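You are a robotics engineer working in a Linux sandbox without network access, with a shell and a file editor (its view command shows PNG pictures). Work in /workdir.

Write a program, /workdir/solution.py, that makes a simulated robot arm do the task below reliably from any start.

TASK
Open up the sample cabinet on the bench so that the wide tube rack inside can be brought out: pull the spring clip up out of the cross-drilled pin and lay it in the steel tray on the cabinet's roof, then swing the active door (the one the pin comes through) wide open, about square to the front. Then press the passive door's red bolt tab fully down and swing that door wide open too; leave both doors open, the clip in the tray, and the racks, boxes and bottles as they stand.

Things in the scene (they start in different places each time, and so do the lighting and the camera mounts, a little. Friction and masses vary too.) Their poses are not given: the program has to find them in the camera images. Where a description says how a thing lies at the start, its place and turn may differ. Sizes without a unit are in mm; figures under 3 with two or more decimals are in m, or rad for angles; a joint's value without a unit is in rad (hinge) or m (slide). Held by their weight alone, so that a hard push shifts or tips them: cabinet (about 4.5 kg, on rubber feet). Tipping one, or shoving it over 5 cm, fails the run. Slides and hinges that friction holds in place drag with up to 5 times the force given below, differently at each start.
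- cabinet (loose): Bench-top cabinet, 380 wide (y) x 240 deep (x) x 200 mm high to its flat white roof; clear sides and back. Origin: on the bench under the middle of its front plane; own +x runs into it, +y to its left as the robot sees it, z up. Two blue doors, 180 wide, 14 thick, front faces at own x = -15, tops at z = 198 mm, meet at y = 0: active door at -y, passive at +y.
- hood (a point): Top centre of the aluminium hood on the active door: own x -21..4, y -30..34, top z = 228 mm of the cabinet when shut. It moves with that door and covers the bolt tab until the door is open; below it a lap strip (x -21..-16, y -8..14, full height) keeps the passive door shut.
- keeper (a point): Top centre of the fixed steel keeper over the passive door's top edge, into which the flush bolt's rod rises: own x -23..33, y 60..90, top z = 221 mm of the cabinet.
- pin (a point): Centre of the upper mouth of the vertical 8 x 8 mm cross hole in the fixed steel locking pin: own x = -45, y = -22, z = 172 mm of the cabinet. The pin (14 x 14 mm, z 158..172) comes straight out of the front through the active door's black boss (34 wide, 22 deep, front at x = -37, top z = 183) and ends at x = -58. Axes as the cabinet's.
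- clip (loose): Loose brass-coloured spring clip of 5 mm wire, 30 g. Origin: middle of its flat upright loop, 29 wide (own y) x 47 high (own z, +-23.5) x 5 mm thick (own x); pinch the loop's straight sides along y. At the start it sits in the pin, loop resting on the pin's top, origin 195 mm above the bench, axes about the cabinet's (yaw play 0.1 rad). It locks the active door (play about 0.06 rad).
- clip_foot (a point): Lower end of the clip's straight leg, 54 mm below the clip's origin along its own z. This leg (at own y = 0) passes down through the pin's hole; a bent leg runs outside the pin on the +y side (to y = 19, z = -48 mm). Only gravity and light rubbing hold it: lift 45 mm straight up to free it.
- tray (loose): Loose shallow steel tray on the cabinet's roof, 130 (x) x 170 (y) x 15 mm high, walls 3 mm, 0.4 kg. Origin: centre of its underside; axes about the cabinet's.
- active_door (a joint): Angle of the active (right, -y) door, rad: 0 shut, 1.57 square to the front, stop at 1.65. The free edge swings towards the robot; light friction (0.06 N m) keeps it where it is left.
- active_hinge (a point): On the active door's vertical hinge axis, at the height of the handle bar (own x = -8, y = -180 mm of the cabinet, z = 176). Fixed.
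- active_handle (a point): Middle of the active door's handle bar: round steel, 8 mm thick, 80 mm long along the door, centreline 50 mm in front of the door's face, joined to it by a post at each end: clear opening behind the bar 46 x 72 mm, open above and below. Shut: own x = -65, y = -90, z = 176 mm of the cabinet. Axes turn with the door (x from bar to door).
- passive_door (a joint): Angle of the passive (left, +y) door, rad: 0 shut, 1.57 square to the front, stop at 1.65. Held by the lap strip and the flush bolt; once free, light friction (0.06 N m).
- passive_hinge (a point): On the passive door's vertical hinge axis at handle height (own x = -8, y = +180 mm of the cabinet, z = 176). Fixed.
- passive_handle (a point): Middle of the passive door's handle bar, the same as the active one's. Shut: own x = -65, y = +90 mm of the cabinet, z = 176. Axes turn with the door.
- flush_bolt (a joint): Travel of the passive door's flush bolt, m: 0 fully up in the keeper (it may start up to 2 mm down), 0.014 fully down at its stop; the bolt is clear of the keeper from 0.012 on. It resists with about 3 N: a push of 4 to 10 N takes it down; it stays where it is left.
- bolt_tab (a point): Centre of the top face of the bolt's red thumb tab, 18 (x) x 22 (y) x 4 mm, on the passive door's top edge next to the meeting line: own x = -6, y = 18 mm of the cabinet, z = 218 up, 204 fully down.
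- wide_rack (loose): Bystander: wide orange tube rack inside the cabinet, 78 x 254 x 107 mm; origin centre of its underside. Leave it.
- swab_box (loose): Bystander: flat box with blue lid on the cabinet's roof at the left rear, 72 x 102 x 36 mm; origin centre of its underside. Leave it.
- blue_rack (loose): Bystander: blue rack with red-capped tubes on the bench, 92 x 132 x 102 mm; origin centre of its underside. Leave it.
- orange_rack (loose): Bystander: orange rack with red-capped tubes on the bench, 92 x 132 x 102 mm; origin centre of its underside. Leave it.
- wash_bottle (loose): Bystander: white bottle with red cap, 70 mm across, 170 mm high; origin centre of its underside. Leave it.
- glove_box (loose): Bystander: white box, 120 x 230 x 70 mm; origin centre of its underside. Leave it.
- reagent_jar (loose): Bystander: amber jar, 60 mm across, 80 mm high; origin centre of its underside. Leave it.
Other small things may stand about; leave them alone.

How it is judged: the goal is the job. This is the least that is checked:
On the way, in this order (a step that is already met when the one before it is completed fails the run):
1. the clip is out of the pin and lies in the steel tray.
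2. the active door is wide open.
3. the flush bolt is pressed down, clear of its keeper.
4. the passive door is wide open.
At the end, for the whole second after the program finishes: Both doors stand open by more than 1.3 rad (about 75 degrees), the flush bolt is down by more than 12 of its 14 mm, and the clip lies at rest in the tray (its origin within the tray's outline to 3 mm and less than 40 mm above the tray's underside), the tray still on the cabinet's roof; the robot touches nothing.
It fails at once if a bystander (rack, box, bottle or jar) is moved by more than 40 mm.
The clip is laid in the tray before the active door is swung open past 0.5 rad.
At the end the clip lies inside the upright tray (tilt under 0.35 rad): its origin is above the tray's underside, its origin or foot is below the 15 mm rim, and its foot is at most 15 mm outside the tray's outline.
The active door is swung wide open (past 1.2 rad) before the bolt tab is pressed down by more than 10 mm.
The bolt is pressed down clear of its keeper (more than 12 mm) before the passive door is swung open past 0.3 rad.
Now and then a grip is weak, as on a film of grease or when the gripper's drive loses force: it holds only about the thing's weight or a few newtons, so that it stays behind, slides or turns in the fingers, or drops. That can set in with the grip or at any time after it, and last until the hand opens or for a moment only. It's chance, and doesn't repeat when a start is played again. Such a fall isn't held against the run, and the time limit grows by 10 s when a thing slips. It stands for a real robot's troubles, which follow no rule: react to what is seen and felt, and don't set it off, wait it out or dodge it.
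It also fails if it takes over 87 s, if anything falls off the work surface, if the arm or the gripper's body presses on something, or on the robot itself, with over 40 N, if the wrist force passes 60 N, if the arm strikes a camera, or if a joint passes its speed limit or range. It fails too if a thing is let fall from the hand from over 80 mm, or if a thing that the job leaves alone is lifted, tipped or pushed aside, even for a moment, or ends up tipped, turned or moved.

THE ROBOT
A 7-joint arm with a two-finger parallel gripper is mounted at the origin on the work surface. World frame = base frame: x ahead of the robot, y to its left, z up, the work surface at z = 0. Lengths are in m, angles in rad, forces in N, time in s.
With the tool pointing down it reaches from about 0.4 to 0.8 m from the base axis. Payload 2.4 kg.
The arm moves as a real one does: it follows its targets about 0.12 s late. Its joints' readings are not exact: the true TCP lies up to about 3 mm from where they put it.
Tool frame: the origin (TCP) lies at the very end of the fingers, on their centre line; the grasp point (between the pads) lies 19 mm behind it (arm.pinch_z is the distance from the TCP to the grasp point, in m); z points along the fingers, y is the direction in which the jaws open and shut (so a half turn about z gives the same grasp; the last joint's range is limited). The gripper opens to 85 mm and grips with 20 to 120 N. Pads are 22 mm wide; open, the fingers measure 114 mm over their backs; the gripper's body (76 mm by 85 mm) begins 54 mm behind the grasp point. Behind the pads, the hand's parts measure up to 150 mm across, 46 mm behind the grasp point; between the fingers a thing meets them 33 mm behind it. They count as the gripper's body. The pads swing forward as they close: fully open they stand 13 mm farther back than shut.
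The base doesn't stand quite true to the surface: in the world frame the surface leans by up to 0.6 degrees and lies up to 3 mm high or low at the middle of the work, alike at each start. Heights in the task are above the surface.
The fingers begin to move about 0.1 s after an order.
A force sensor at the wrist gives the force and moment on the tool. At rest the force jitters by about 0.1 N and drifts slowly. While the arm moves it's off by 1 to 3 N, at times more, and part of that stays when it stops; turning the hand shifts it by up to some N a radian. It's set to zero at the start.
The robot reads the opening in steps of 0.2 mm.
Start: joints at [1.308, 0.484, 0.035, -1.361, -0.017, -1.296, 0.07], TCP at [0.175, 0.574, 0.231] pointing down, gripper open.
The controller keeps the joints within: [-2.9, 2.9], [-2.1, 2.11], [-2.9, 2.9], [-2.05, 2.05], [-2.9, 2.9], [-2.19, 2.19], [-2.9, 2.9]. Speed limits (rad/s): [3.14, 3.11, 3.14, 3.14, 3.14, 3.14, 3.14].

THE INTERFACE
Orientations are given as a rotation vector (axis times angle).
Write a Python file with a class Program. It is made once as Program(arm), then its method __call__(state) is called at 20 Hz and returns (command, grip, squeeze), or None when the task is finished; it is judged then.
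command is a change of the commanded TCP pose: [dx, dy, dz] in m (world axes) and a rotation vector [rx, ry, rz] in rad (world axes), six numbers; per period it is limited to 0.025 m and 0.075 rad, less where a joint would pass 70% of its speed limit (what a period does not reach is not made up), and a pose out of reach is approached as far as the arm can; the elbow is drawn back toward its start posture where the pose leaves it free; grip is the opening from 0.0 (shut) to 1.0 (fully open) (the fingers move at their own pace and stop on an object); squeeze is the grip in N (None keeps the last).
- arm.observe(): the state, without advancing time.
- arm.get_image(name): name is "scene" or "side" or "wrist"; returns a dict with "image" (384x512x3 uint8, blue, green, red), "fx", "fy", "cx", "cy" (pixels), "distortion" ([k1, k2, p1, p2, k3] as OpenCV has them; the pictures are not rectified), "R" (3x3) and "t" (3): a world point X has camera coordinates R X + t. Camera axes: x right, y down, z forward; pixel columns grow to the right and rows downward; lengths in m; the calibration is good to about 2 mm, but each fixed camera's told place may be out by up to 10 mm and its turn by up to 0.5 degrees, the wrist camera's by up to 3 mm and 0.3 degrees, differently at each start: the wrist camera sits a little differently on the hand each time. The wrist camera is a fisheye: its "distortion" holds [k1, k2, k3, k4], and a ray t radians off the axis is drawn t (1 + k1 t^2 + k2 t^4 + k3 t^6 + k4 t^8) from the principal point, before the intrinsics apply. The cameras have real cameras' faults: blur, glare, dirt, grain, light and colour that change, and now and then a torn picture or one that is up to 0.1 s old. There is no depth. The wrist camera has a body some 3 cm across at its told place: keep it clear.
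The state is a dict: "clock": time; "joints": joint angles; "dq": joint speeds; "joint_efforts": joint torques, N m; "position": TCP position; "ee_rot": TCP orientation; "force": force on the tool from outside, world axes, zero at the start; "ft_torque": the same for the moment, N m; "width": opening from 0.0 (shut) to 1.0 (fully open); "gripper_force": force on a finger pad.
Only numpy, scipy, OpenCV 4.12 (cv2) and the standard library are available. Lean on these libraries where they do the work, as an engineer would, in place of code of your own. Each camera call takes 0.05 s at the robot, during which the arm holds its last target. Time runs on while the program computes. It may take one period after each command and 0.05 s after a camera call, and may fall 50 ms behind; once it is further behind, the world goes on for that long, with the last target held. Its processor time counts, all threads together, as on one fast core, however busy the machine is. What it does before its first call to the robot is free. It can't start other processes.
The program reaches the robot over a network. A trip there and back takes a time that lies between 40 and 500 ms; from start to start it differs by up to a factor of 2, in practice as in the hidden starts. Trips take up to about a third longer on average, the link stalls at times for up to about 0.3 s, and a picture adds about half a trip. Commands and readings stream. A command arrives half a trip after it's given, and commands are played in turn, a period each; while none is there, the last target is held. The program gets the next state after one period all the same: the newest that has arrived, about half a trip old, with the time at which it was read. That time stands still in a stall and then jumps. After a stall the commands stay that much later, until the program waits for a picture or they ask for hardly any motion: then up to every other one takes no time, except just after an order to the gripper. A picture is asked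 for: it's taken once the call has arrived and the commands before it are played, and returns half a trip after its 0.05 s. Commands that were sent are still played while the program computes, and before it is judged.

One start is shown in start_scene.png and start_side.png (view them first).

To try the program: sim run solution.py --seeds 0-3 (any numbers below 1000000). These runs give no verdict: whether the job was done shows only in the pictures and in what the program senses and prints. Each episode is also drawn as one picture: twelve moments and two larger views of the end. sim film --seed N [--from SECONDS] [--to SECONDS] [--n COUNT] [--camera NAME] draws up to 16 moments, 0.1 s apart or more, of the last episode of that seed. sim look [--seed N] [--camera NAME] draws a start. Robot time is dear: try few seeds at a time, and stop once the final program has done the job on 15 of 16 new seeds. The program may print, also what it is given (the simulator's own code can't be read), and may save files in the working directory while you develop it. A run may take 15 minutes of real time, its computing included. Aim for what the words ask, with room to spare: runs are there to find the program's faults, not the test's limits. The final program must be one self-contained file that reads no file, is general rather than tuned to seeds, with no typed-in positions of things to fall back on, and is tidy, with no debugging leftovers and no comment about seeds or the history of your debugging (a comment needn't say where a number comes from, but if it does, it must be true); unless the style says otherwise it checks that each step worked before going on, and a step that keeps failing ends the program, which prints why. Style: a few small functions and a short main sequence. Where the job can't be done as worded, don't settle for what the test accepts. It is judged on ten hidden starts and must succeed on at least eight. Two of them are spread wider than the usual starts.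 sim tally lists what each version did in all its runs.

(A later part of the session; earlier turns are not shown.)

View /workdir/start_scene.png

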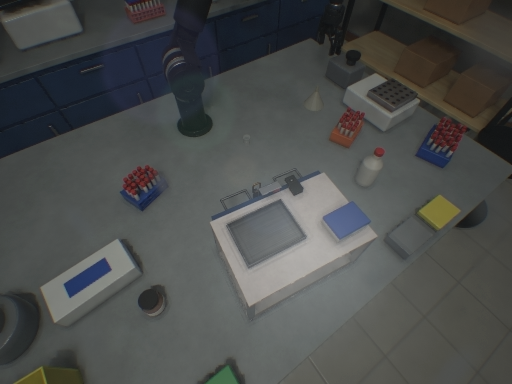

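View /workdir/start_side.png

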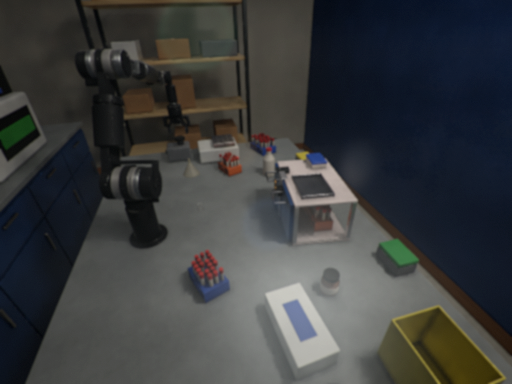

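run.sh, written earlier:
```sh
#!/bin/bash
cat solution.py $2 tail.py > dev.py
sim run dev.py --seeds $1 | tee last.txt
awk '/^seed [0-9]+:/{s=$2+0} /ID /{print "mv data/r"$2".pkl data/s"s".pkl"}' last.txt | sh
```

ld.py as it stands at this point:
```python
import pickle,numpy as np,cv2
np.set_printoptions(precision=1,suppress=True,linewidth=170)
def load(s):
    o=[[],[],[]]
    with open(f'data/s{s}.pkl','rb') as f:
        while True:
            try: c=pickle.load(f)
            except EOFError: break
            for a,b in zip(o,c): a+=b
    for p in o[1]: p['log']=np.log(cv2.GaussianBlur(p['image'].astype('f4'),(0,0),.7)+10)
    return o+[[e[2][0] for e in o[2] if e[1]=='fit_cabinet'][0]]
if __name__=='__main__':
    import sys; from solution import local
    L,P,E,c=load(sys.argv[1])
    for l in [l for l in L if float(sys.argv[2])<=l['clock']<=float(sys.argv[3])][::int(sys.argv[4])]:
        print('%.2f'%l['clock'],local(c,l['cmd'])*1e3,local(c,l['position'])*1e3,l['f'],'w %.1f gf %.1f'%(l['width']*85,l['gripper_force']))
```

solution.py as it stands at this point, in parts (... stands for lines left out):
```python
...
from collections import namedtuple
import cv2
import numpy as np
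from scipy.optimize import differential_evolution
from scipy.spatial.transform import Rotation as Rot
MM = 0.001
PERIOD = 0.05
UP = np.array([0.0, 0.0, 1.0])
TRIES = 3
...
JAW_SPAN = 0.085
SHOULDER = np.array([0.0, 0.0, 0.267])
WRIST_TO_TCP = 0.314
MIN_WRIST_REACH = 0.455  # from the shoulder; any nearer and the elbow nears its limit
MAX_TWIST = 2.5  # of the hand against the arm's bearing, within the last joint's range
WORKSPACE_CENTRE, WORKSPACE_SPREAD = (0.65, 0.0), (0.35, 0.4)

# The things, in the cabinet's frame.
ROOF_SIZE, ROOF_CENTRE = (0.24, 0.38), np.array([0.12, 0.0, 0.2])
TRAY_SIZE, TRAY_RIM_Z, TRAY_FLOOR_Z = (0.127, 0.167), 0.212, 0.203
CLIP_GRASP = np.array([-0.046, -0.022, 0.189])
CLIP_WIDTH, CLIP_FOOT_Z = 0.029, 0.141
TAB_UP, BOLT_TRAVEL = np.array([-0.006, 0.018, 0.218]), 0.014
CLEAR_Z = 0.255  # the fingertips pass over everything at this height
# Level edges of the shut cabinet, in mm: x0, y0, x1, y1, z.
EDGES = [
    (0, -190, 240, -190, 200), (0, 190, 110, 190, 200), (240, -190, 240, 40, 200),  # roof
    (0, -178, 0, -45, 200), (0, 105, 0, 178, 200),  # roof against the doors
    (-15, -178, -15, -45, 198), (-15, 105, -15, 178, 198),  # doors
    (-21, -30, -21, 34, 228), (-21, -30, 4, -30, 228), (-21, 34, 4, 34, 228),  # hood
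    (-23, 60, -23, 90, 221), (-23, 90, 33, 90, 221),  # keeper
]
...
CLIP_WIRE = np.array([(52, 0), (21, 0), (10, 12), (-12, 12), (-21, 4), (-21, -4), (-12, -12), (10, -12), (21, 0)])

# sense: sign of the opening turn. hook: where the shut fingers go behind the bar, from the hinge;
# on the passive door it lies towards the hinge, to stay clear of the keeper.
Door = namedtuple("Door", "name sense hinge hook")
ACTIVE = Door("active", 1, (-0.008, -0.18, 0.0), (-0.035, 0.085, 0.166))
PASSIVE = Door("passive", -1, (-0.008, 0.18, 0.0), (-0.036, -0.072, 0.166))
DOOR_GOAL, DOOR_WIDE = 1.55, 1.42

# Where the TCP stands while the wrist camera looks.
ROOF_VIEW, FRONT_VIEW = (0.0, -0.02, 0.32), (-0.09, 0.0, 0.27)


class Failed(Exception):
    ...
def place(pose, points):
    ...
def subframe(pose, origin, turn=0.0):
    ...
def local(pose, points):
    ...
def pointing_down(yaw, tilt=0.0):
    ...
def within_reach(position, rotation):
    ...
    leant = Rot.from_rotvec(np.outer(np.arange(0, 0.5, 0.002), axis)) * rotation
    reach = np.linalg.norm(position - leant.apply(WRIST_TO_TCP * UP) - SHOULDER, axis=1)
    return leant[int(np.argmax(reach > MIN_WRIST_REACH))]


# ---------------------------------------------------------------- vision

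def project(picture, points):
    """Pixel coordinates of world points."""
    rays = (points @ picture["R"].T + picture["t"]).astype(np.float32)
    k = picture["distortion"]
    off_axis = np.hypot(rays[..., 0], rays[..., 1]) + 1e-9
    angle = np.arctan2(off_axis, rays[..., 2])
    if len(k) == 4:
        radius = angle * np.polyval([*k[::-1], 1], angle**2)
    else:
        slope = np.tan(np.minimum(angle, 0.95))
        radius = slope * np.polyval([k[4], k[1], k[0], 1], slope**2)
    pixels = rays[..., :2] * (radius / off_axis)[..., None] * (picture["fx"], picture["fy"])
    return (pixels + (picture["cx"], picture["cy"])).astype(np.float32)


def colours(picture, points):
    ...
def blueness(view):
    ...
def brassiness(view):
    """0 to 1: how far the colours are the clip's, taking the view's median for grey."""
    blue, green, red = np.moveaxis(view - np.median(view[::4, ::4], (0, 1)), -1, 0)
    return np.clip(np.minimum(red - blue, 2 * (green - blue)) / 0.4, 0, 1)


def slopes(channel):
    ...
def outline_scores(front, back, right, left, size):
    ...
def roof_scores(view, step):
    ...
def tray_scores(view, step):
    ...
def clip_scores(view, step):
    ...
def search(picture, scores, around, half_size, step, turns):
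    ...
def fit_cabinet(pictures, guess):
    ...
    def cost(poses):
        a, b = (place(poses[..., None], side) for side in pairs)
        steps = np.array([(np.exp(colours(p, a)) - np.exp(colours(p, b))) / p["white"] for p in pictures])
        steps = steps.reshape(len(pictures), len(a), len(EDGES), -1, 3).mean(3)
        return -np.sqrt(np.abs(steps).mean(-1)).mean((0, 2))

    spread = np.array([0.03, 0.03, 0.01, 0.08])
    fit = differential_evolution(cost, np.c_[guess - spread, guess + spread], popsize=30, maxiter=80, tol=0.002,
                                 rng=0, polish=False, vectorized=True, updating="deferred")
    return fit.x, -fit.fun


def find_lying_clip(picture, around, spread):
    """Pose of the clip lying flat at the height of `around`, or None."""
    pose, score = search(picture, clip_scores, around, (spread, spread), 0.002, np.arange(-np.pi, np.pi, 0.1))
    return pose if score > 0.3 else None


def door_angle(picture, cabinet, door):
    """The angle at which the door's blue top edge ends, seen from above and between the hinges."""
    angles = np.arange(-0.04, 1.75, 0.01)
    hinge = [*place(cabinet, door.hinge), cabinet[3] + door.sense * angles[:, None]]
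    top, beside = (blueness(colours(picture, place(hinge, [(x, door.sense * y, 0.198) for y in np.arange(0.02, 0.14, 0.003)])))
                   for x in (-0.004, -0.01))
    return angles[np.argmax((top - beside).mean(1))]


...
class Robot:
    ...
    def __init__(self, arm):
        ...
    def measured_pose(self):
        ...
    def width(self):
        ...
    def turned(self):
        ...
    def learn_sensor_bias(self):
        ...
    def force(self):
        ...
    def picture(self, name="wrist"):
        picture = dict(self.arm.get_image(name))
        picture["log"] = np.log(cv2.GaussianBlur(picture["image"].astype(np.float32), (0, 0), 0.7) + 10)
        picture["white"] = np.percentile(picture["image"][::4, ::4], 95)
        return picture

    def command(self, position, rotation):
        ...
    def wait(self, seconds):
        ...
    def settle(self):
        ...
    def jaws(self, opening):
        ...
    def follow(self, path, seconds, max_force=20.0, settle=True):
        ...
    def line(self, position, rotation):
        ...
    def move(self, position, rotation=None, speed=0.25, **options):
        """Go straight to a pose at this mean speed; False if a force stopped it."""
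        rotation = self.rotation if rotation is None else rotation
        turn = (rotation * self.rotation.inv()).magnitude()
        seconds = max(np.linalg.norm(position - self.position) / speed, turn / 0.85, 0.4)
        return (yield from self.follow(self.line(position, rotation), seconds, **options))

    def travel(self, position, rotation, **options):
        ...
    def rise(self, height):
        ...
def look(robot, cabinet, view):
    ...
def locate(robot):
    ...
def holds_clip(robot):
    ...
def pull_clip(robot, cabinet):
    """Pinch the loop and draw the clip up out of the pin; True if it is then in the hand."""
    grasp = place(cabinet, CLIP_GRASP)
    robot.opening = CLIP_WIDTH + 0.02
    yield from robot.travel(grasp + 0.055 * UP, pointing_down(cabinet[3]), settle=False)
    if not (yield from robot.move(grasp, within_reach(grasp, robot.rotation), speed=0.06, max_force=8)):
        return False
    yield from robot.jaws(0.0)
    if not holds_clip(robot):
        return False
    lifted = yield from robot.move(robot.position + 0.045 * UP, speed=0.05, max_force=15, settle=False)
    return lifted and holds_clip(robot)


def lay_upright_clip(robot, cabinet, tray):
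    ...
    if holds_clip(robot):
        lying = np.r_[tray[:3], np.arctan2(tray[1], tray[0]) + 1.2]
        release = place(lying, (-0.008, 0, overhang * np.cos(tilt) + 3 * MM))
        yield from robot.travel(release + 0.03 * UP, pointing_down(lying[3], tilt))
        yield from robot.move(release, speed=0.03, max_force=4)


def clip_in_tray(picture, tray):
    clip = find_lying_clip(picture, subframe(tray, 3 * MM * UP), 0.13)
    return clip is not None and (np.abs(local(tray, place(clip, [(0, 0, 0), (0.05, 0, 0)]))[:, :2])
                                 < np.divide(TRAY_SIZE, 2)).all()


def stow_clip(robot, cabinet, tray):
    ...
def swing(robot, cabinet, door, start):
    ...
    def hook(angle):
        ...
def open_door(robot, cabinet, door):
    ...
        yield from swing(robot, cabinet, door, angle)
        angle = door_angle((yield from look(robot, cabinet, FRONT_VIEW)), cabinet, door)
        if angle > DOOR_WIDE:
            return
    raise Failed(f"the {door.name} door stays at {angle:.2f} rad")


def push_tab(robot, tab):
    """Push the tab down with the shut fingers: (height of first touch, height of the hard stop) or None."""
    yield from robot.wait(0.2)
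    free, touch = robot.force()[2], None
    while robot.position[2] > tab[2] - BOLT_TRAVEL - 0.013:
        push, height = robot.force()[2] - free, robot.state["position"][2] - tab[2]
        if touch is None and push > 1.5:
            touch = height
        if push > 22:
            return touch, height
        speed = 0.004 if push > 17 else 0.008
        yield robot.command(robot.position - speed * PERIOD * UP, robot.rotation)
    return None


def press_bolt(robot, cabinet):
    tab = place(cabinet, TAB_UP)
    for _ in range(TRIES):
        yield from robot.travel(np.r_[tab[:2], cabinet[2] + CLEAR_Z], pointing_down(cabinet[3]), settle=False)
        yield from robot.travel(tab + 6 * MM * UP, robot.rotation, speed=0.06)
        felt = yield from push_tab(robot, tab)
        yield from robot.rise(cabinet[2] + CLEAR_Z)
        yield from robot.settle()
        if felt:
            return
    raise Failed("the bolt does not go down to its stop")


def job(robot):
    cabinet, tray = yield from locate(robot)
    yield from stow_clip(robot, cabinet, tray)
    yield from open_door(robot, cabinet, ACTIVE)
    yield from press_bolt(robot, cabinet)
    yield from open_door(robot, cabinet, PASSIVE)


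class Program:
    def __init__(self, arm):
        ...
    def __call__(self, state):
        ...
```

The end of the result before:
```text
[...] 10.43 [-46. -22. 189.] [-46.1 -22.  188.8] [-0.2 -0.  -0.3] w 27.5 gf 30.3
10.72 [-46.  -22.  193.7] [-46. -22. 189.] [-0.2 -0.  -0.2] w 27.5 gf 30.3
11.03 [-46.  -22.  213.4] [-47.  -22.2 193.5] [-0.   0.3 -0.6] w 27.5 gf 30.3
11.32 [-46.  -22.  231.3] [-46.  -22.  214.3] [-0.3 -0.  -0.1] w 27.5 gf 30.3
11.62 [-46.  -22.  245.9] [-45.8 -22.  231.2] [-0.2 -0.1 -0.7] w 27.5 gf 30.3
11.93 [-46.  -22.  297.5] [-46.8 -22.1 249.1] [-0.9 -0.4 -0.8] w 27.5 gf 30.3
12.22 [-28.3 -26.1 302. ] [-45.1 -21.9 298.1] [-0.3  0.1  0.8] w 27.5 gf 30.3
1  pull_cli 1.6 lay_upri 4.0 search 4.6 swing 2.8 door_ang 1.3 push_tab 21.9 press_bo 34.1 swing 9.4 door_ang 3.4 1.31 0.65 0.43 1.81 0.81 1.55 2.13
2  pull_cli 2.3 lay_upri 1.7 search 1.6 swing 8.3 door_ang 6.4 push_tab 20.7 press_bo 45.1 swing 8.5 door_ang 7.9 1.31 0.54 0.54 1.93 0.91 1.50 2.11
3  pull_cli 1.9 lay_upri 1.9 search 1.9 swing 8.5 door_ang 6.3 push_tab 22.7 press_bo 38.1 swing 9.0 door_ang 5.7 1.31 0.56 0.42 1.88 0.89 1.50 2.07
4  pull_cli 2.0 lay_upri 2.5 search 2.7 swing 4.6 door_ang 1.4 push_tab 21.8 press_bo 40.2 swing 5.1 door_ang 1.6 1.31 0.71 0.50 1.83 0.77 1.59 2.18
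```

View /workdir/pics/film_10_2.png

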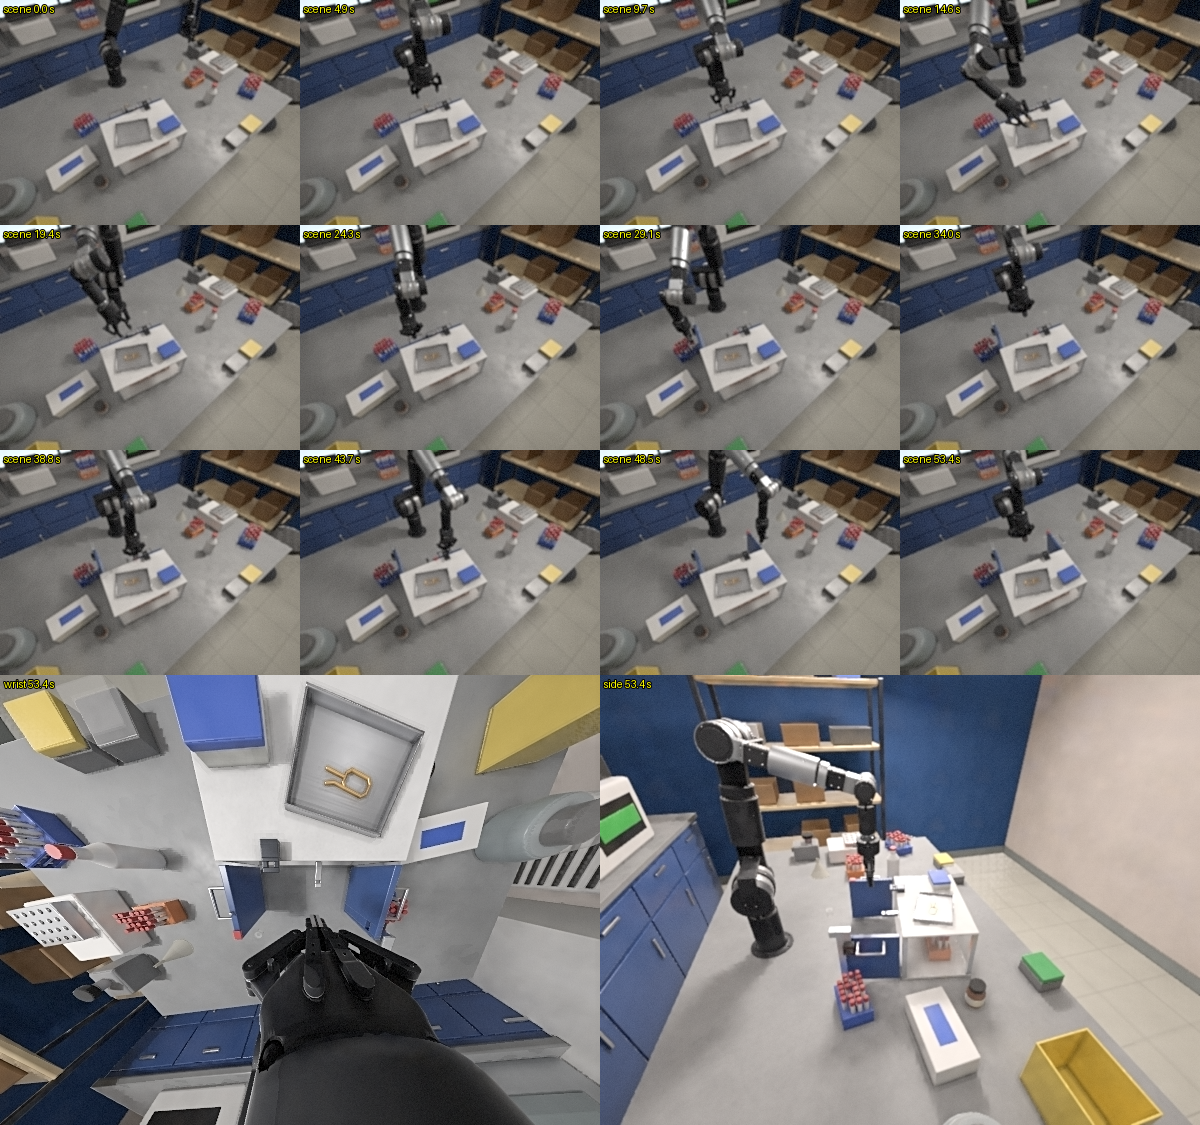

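```bash
cd /workdir; python3 - <<'E'
s=open('solution.py').read()
a=s.index('def push_tab');b=s.index('def job')
s=s[:a]+'''def push_tab(robot, tab):
    """Push down on the tab with the shut fingers: heights of the first touch and of the hard stop, or None."""
    yield from robot.wait(0.2)
    free, touch = robot.force()[2], None
    while robot.position[2] > tab[2] - BOLT_TRAVEL - 0.012:
        push, height = robot.force()[2] - free, robot.state["position"][2]
        if touch is None and push > 2:
            touch = height
        if push > 18:
            return touch, height
        # Creep near the stop: the force is read late, and the arm is stiff.
        near_stop = robot.position[2] < min(touch or tab[2], tab[2] + 3 * MM) - 0.012 or robot.position[2] < tab[2] - 0.015
        yield robot.command(robot.position - (0.002 if near_stop else 0.01) * PERIOD * UP, robot.rotation)
    return None


def press_bolt(robot, cabinet):
    """Press until the bolt has been felt to travel and then to stop."""
    tab, top = place(cabinet, TAB_UP), -np.inf
    for _ in range(TRIES):
        yield from robot.travel(np.r_[tab[:2], cabinet[2] + CLEAR_Z], pointing_down(cabinet[3]), settle=False)
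        yield from robot.travel(tab + 6 * MM * UP, robot.rotation, speed=0.06)
        felt = yield from push_tab(robot, tab)
        yield from robot.rise(cabinet[2] + CLEAR_Z)
        yield from robot.settle()
        if felt:
            top = max(top, felt[0])
            if top - felt[1] > BOLT_TRAVEL - 3.5 * MM:
                return
    raise Failed("the bolt does not go down to its stop")


'''+s[b:]
s=s.replace("near_stop = robot.position[2] < min(touch or tab[2], tab[2] + 3 * MM) - 0.012 or robot.position[2] < tab[2] - 0.015","near_stop = robot.position[2] < max(touch or tab[2], tab[2] - 3 * MM) - 0.012")
s=s.replace("turn / 0.85","turn / 0.78")
s=s.replace('''def door_angle(''','''def clip_rise(picture, cabinet):
    """How far above its seat in the pin the upright clip is, or None if it is not there."""
    rises = np.arange(-0.012, 0.04, 0.5 * MM)
    wire = np.linspace(CLIP_WIRE[1:-1], CLIP_WIRE[2:], 6).reshape(-1, 2) * MM
    loop = CLIP_ORIGIN + wire @ [(0, 0, -1), (0, 1, 0)]
    scores = brassiness(colours(picture, place(cabinet, loop + rises[:, None, None] * UP))).mean(1)
    return rises[np.argmax(scores)] if scores.max() > 0.3 else None


def door_angle(''')
s=s.replace("CLIP_GRASP = np.array([-0.046, -0.022, 0.189])","CLIP_ORIGIN, CLIP_GRASP = np.array([-0.045, -0.022, 0.195]), np.array([-0.046, -0.022, 0.187])")
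s=s.replace('''    """0 to 1: how far the colours are the clip's, taking the view's median for grey."""
    blue, green, red = np.moveaxis(view - np.median(view[::4, ::4], (0, 1)), -1, 0)
    return np.clip(np.minimum(red - blue, 2 * (green - blue)) / 0.4, 0, 1)''','''    blue, green, red = np.moveaxis(view, -1, 0)
    return np.tanh(np.maximum(np.minimum(red - blue, 2 * (green - blue)), 0) / 0.4)''')
s=s.replace('''        picture["log"] = np.log(cv2.GaussianBlur(picture["image"].astype(np.float32), (0, 0), 0.7) + 10)
        picture["white"] = np.percentile(picture["image"][::4, ::4], 95)
        return picture''','''        return {**picture, "log": balanced_log(picture["image"])}''').replace("dict(self.arm.get_image(name))","self.arm.get_image(name)")
s=s.replace('''def project(''','''def balanced_log(image):
    """Smoothed log colours, with the prevailing tint taken for grey and the brightest parts for 0."""
    log = np.log(cv2.GaussianBlur(image.astype(np.float32), (0, 0), 0.7) + 10)
    pixels = log[::4, ::4].reshape(-1, 3)
    bright = pixels[pixels[:, 1] >= np.percentile(pixels[:, 1], 60)]
    return log - np.median(bright - bright[:, [1]], 0) - np.percentile(bright, 90)


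def project(''')
s=s.replace('''(np.exp(colours(p, a)) - np.exp(colours(p, b))) / p["white"]''','np.exp(colours(p, a)) - np.exp(colours(p, b))')
s=s.replace('''    lifted = yield from robot.move(robot.position + 0.045 * UP, speed=0.05, max_force=15, settle=False)
    return lifted and holds_clip(robot)
''','''    # Halfway out the pin still guides the clip, so a grip that gives way here can be taken again.
    halfway, before = 0.02, clip_rise(robot.picture(), cabinet)
    lifted = yield from robot.move(grasp + halfway * UP, speed=0.04, max_force=15)
    after = clip_rise(robot.picture(), cabinet)
    slid = None not in (before, after) and after - before < halfway - 4 * MM
    if lifted and holds_clip(robot) and not slid and robot.state["gripper_force"] > robot.squeeze / 2:
        return True
    if holds_clip(robot):
        yield from robot.move(grasp + halfway / 2 * UP, speed=0.03, max_force=4)
    return False
''').replace("and draw the clip up out of the pin; True if it is then in the hand","and start the clip up out of the pin; True if it comes along firmly")
open('solution.py','w').write(s)
s=open('ld.py').read().replace("np.log(cv2.GaussianBlur(p['image'].astype('f4'),(0,0),.7)+10)","balanced_log(p['image'])").replace("import pickle,","from solution import *\nimport pickle,")
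open('ld.py','w').write(s)
E
sed -i 's/clip_slide/clip_rise/' tail.py
cat > drop.py <<'E'

def job(robot):
    cabinet, tray = yield from locate(robot)
    yield from pull_clip(robot,cabinet)
    k=min([(.5079,0),(.555,1),(.4752,2),(.5097,3),(.564,4)],key=lambda a:abs(a[0]-cabinet[0]))[1]
    for c in lay_upright_clip(robot,cabinet,tray):
        p=local(cabinet,robot.position)
        if [p[2]>.215,p[2]>.26,p[2]>.299,p[0]>-.03,p[0]>.0][k]: robot.opening=.035
        yield c
    yield from look(robot,cabinet,ROOF_VIEW)
    yield from look(robot,cabinet,(-.14,0,.26))
E
for s in 1 2 3 4; do cp data/s$s.pkl data/sA$s.pkl; done
./run.sh 0-4 drop.py | grep -v search
python3 - <<'E'
from ld import *
cv2.imwrite('m.png',np.vstack([np.hstack([cv2.resize(p['image'][30:270,110:430],None,fx=1.5,fy=1.5) for p in load(s)[1][3:7]]) for s in range(5)]))
E
```

View /workdir/m.png

```text
seed 0: ran (24.15 s, 0.4 s of it while the program computed)
  peaks (forces smoothed over 0.04 s; joint_speed as a share of its limit): {'wrist_N': 1.74, 'joint_speed': 0.64}
  printed:
    ID 586395
    6.4 fit_cabinet  (array([ 0.5079,  0.0562,  0.0049, -0.2167]), np.float64(0.3690167963504791))
    9.2 clip_rise  1.0408340855860843e-17
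    10.2 clip_rise  0.019000000000000027
    10.2 pull_clip  True
    15.8 lay_upright_clip  None
seed 1: ran (23.5 s, 0.42 s of it while the program computed)
  peaks (forces smoothed over 0.04 s; joint_speed as a share of its limit): {'wrist_N': 2.15, 'joint_speed': 0.52}
  printed:
    ID 840011
    7.4 fit_cabinet  (array([0.5551, 0.009 , 0.0036, 0.1938]), np.float64(0.3846609592437744))
    10.5 clip_rise  0.0025000000000000126
    11.7 clip_rise  0.02100000000000003
    11.7 pull_clip  True
    17.1 lay_upright_clip  None
seed 2: ran (26.32 s, 0.42 s of it while the program computed)
  peaks (forces smoothed over 0.04 s; joint_speed as a share of its limit): {'wrist_N': 1.74, 'joint_speed': 0.58}
  printed:
    ID 810968
    7.7 fit_cabinet  (array([ 0.4752, -0.1251,  0.0029, -0.1875]), np.float64(0.39129838347435))
    11.0 clip_rise  0.002000000000000012
    12.3 clip_rise  0.019500000000000028
    12.3 pull_clip  True
    18.0 lay_upright_clip  None
seed 3: ran (25.87 s, 0.4 s of it while the program computed)
  peaks (forces smoothed over 0.04 s; joint_speed as a share of its limit): {'wrist_N': 1.77, 'joint_speed': 0.58}
  printed:
    ID 942594
    7.5 fit_cabinet  (array([ 0.5097, -0.0113,  0.0047,  0.0314]), np.float64(0.4235817492008209))
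    10.8 clip_rise  0.0010000000000000113
    12.1 clip_rise  0.019500000000000028
    12.1 pull_clip  True
    17.7 lay_upright_clip  None
seed 4: ran (23.75 s, 0.42 s of it while the program computed)
  peaks (forces smoothed over 0.04 s; joint_speed as a share of its limit): {'wrist_N': 1.76, 'joint_speed': 0.56}
  printed:
    ID 299658
    6.7 fit_cabinet  (array([ 0.5641, -0.0364,  0.0011, -0.1881]), np.float64(0.4445939362049103))
    9.9 clip_rise  -0.00049999999999999
    11.0 clip_rise  0.018500000000000027
    11.0 pull_clip  True
    16.7 lay_upright_clip  None
seed 0 drawn, picture: /workdir/pics/film_15_0.png
seed 1 drawn, picture: /workdir/pics/film_15_1.png
seed 2 drawn, picture: /workdir/pics/film_15_2.png
seed 3 drawn, picture: /workdir/pics/film_15_3.png
seed 4 drawn, picture: /workdir/pics/film_15_4.png
5 run
```

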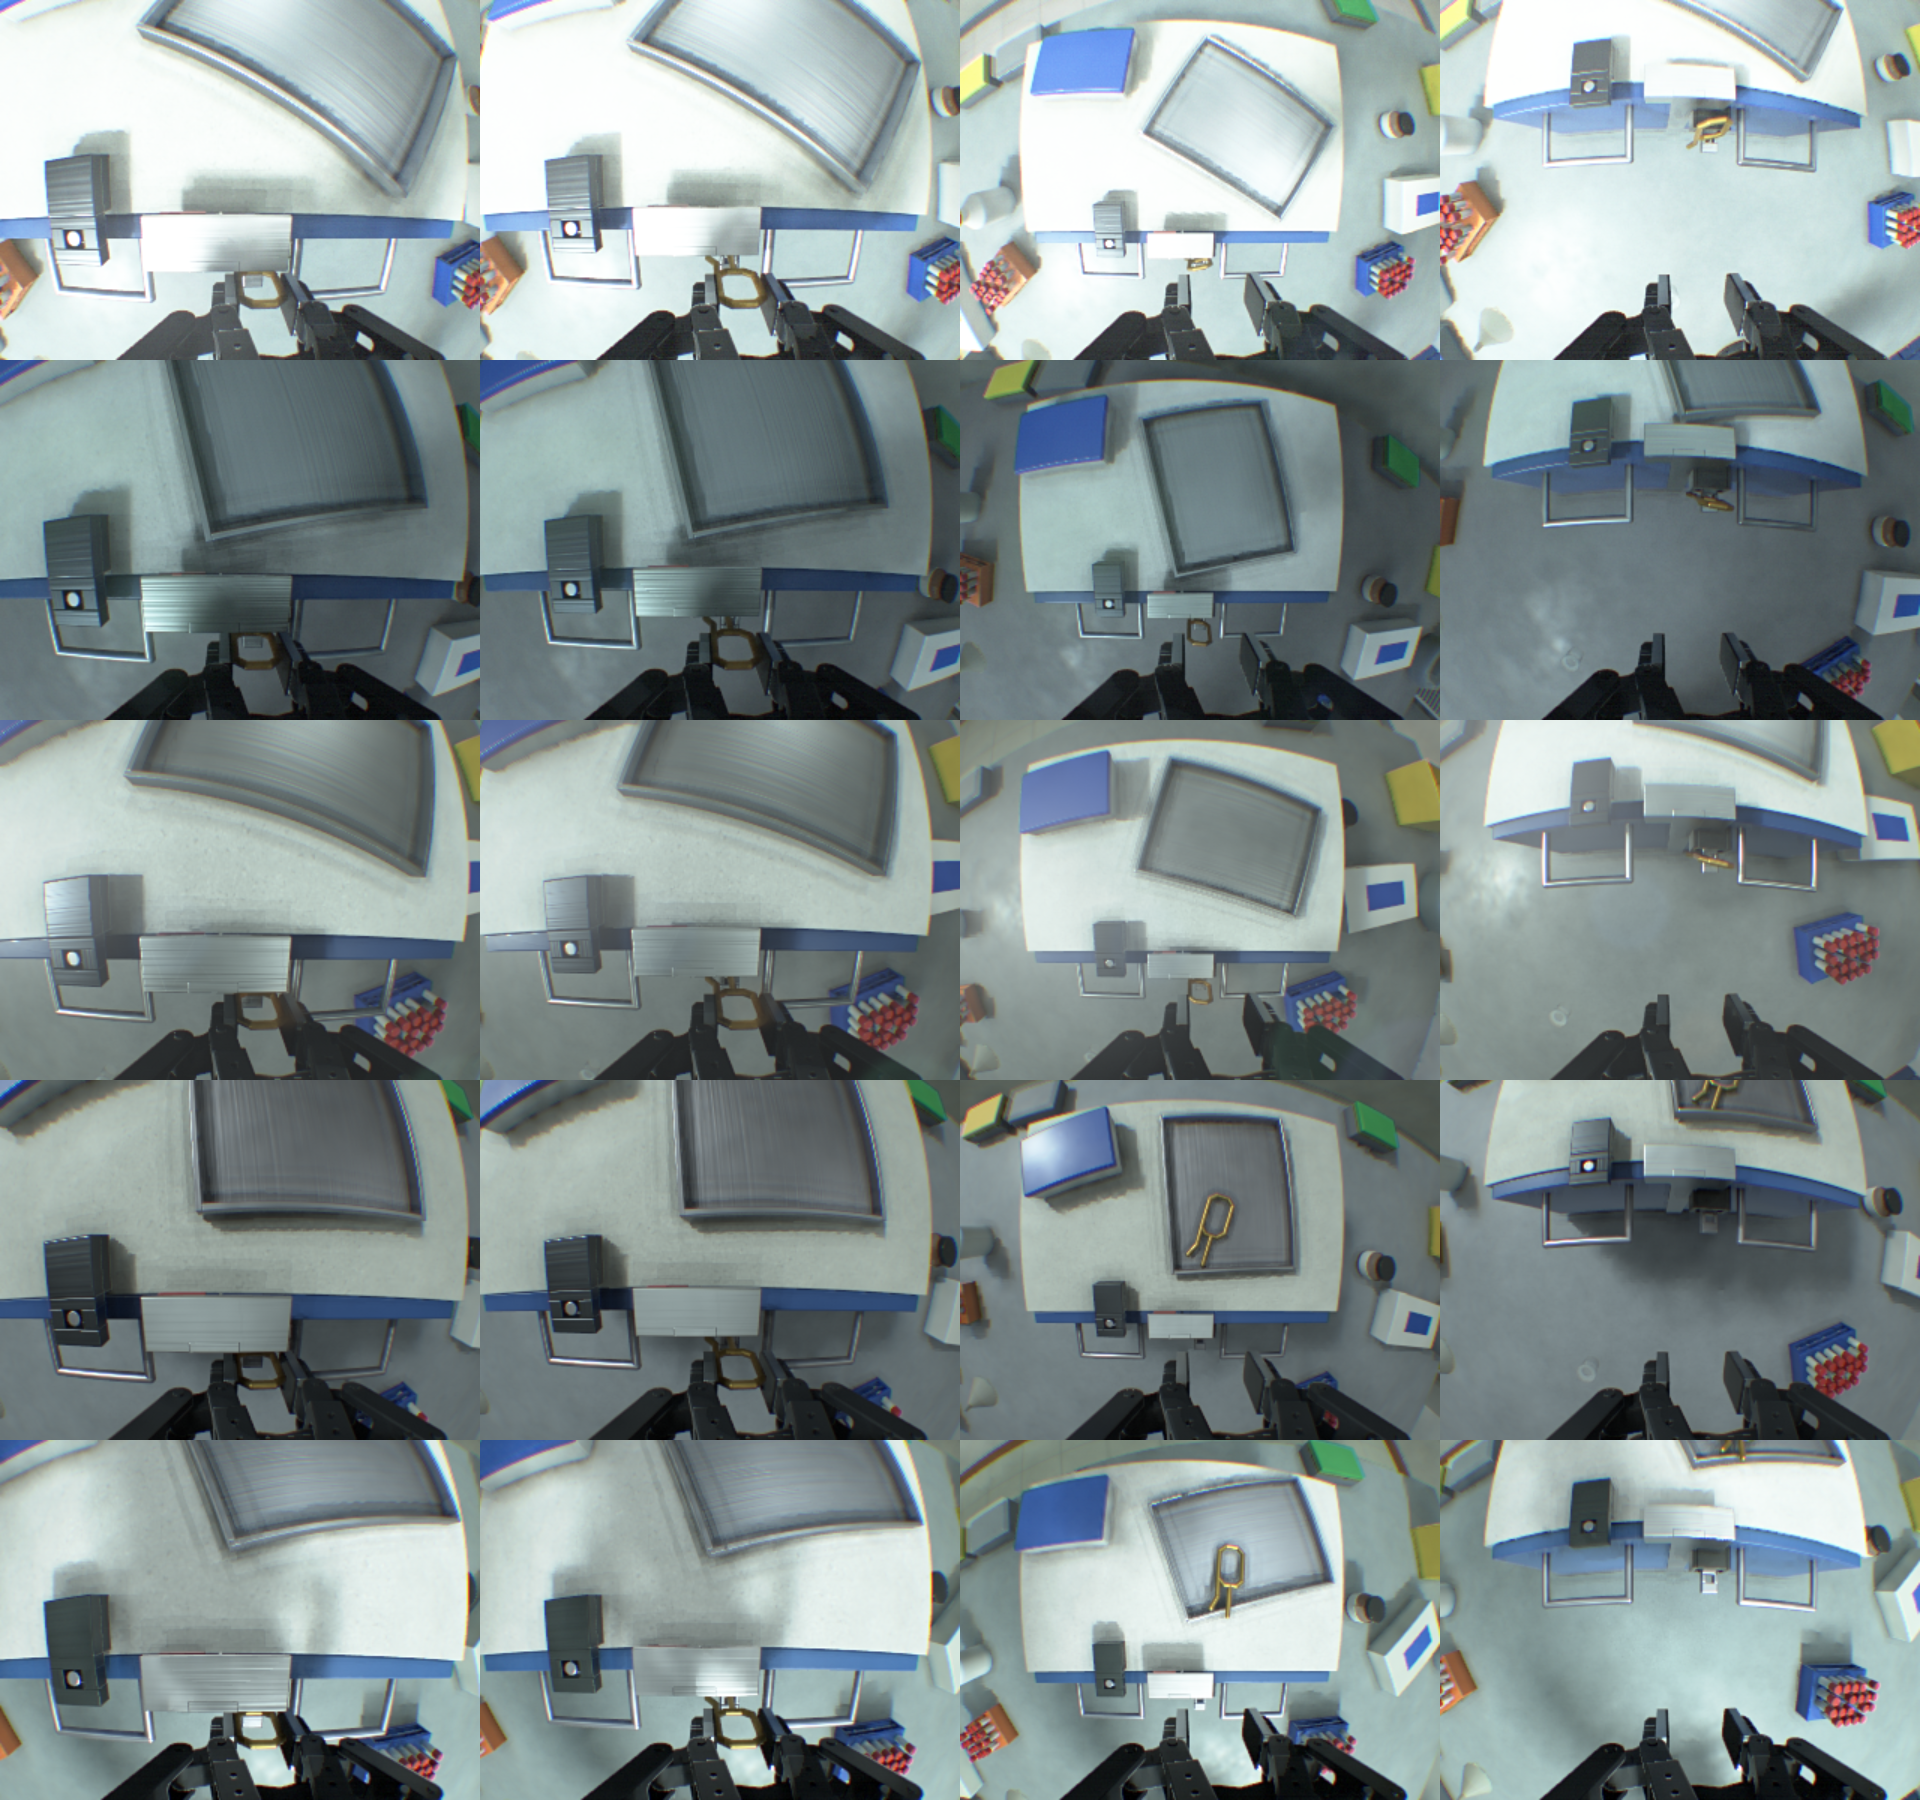

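```bash
cd /workdir; python3 - <<'E'
s=open('solution.py').read()
a=s.index('def clip_in_tray');b=s.index('def swing')
s=s[:a]+'''def pick_lying_clip(robot, clip):
    """Feel for the surface beside a fallen clip's loop and pinch it there; True if it is then in the hand."""
    bearing = np.arctan2(clip[1], clip[0])
    yaw = bearing + (clip[3] - bearing + np.pi / 2) % np.pi - np.pi / 2
    robot.opening = CLIP_WIDTH + 0.014
    yield from robot.travel(clip[:3] + 0.05 * UP, pointing_down(yaw))
    if (yield from robot.move(clip[:3] + 0.012 * UP, speed=0.03, max_force=4)):
        yield from robot.move(clip[:3] - 0.014 * UP, speed=0.005, max_force=2)
    yield from robot.move(robot.position + 2.5 * MM * UP, settle=False)
    yield from robot.jaws(0.0)
    return holds_clip(robot)


def lay_flat_clip(robot, clip, tray):
    """Carry a clip that was picked up lying to the middle of the tray's floor."""
    release = place([*tray[:3], clip[3]], (-0.015, 0, 0.004))
    yield from robot.rise(release[2] + 0.04)
    yield from robot.travel(release + 0.04 * UP, robot.rotation, speed=0.12)
    yield from robot.move(release, speed=0.025, max_force=4)


def clip_in_tray(clip, tray):
    return (np.abs(local(tray, place(clip, np.pad(CLIP_WIRE * MM, ((0, 0), (0, 1)))))[:, :2])
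            < np.divide(TRAY_SIZE, 2)).all()


def stow_clip(robot, cabinet, tray):
    """Take the clip from the pin, or from where it fell on the roof, until it is seen lying in the tray."""
    fallen = None
    for _ in range(TRIES + 1):
        if fallen is None:
            if (yield from pull_clip(robot, cabinet)):
                yield from lay_upright_clip(robot, cabinet, tray)
        elif (yield from pick_lying_clip(robot, fallen)):
            yield from lay_flat_clip(robot, fallen, tray)
        yield from robot.jaws(CLIP_WIDTH + 0.016)
        yield from robot.rise(tray[2] + 0.08)
        fallen = find_lying_clip((yield from look(robot, cabinet, ROOF_VIEW)), cabinet)
        if fallen is not None and clip_in_tray(fallen, tray):
            return
    raise Failed("cannot get the clip into the tray; " +
                 ("it is stuck in the pin or fell off the cabinet" if fallen is None else "it lies on the roof"))


'''+s[b:]
a=s.index('def find_lying_clip');b=s.index('def clip_rise')
s=s[:a]+'''def find_lying_clip(picture, cabinet):
    """Pose of the clip lying on the roof or in the tray, or None."""
    pose, score = search(picture, clip_scores, subframe(cabinet, ROOF_CENTRE + 4 * MM * UP), (0.18, 0.18), 0.002,
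                         np.arange(-np.pi, np.pi, 0.1))
    return pose if score > 0.25 else None


'''+s[b:]
s=s.replace("robot.opening = CLIP_WIDTH + 0.02\n","robot.opening = CLIP_WIDTH + 0.026\n").replace("1.55, 1.42","1.53, 1.42")
open('solution.py','w').write(s)
E
cat > t5.py <<'E'
from ld import *
import sys
np.set_printoptions(precision=3)
for s in sys.argv[1:]:
    L,P,E,c=load(s); o=[]
    for p in P[1:]:
        q=local(c,p['st']['position'])
        if q[2]>.305:
            pose,sc=search(p, clip_scores, subframe(c, ROOF_CENTRE + 4 * MM * UP), (0.18, 0.18), 0.002,np.arange(-np.pi, np.pi, 0.1));o.append('clip %.2f'%sc)
        elif -.12<q[0]<-.07:
            for door in (ACTIVE,PASSIVE):
                angles = np.arange(-0.04, 1.75, 0.01)
                hinge = [*place(c, door.hinge), c[3] + door.sense * angles[:, None]]
                top, beside = (blueness(colours(p, place(hinge, [(x, door.sense * y, 0.198) for y in np.arange(0.02, 0.14, 0.003)]))) for x in (-0.004, -0.01))
                v=(top-beside).mean(1);a=angles[v.argmax()];o.append('%.2f(%.2f/%.2f)'%(a,v.max(),v[abs(angles-a)>.2].max()))
    print(s,*o)
E
python3 t5.py 0 1 2 3 4 A1 A2 A3 A4
python3 - <<'E'
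from ld import *
o=[]
for s in 'A1 A2 A3 A4'.split():
    L,P,E,c=load(s);p=P[-1];im=cv2.resize(p['image'],None,fx=2,fy=2,interpolation=cv2.INTER_CUBIC)
    for d in (ACTIVE,PASSIVE):
        f=subframe(c,d.hinge,d.sense*door_angle(p,c,d))
        for u in project(p,place(f,[(x,d.sense*y,.198) for x in(-.007,.007) for y in np.arange(0,.181,.02)]+[(-.057,d.sense*y,.176) for y in (.05,.09,.13)])): cv2.circle(im,tuple((u*2+.5).round().astype(int)),1,(0,0,255),-1)
    o.append(im[100:640,100:930])
cv2.imwrite('m.png',np.vstack([np.hstack(o[:2]),np.hstack(o[2:])]))
E
```

View /workdir/m.png

```text
0 clip 0.19 0.00(0.38/0.01) -0.02(0.20/0.02) clip 0.19
1 clip 0.25 0.01(0.45/0.05) -0.01(0.30/0.01) clip 0.27
2 clip 0.21 0.00(0.42/0.05) -0.01(0.12/0.01) clip 0.23
3 clip 0.28 0.02(0.46/0.05) -0.01(0.34/0.00) clip 0.56
4 clip 0.23 0.00(0.34/0.04) 0.01(0.25/0.01) clip 0.55
A1 clip 0.25 0.01(0.46/0.05) -0.01(0.28/0.01) clip 0.51 1.52(0.41/0.01) -0.01(0.26/0.01) 1.52(0.41/0.01) 1.58(0.28/0.01)
A2 clip 0.21 0.00(0.42/0.05) -0.01(0.12/0.01) clip 0.42 1.52(0.33/0.01) -0.01(0.11/0.01) 1.52(0.33/0.01) 1.55(0.20/0.03)
A3 clip 0.27 0.02(0.46/0.06) 0.00(0.33/0.00) clip 0.49 1.55(0.35/0.00) -0.01(0.34/0.00) 1.55(0.33/0.00) 1.59(0.39/0.04)
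A4 clip 0.23 0.01(0.34/0.03) 0.00(0.26/0.02) clip 0.51 1.54(0.33/0.02) 0.00(0.34/0.01) 1.53(0.34/0.01) 1.58(0.39/0.01)
```

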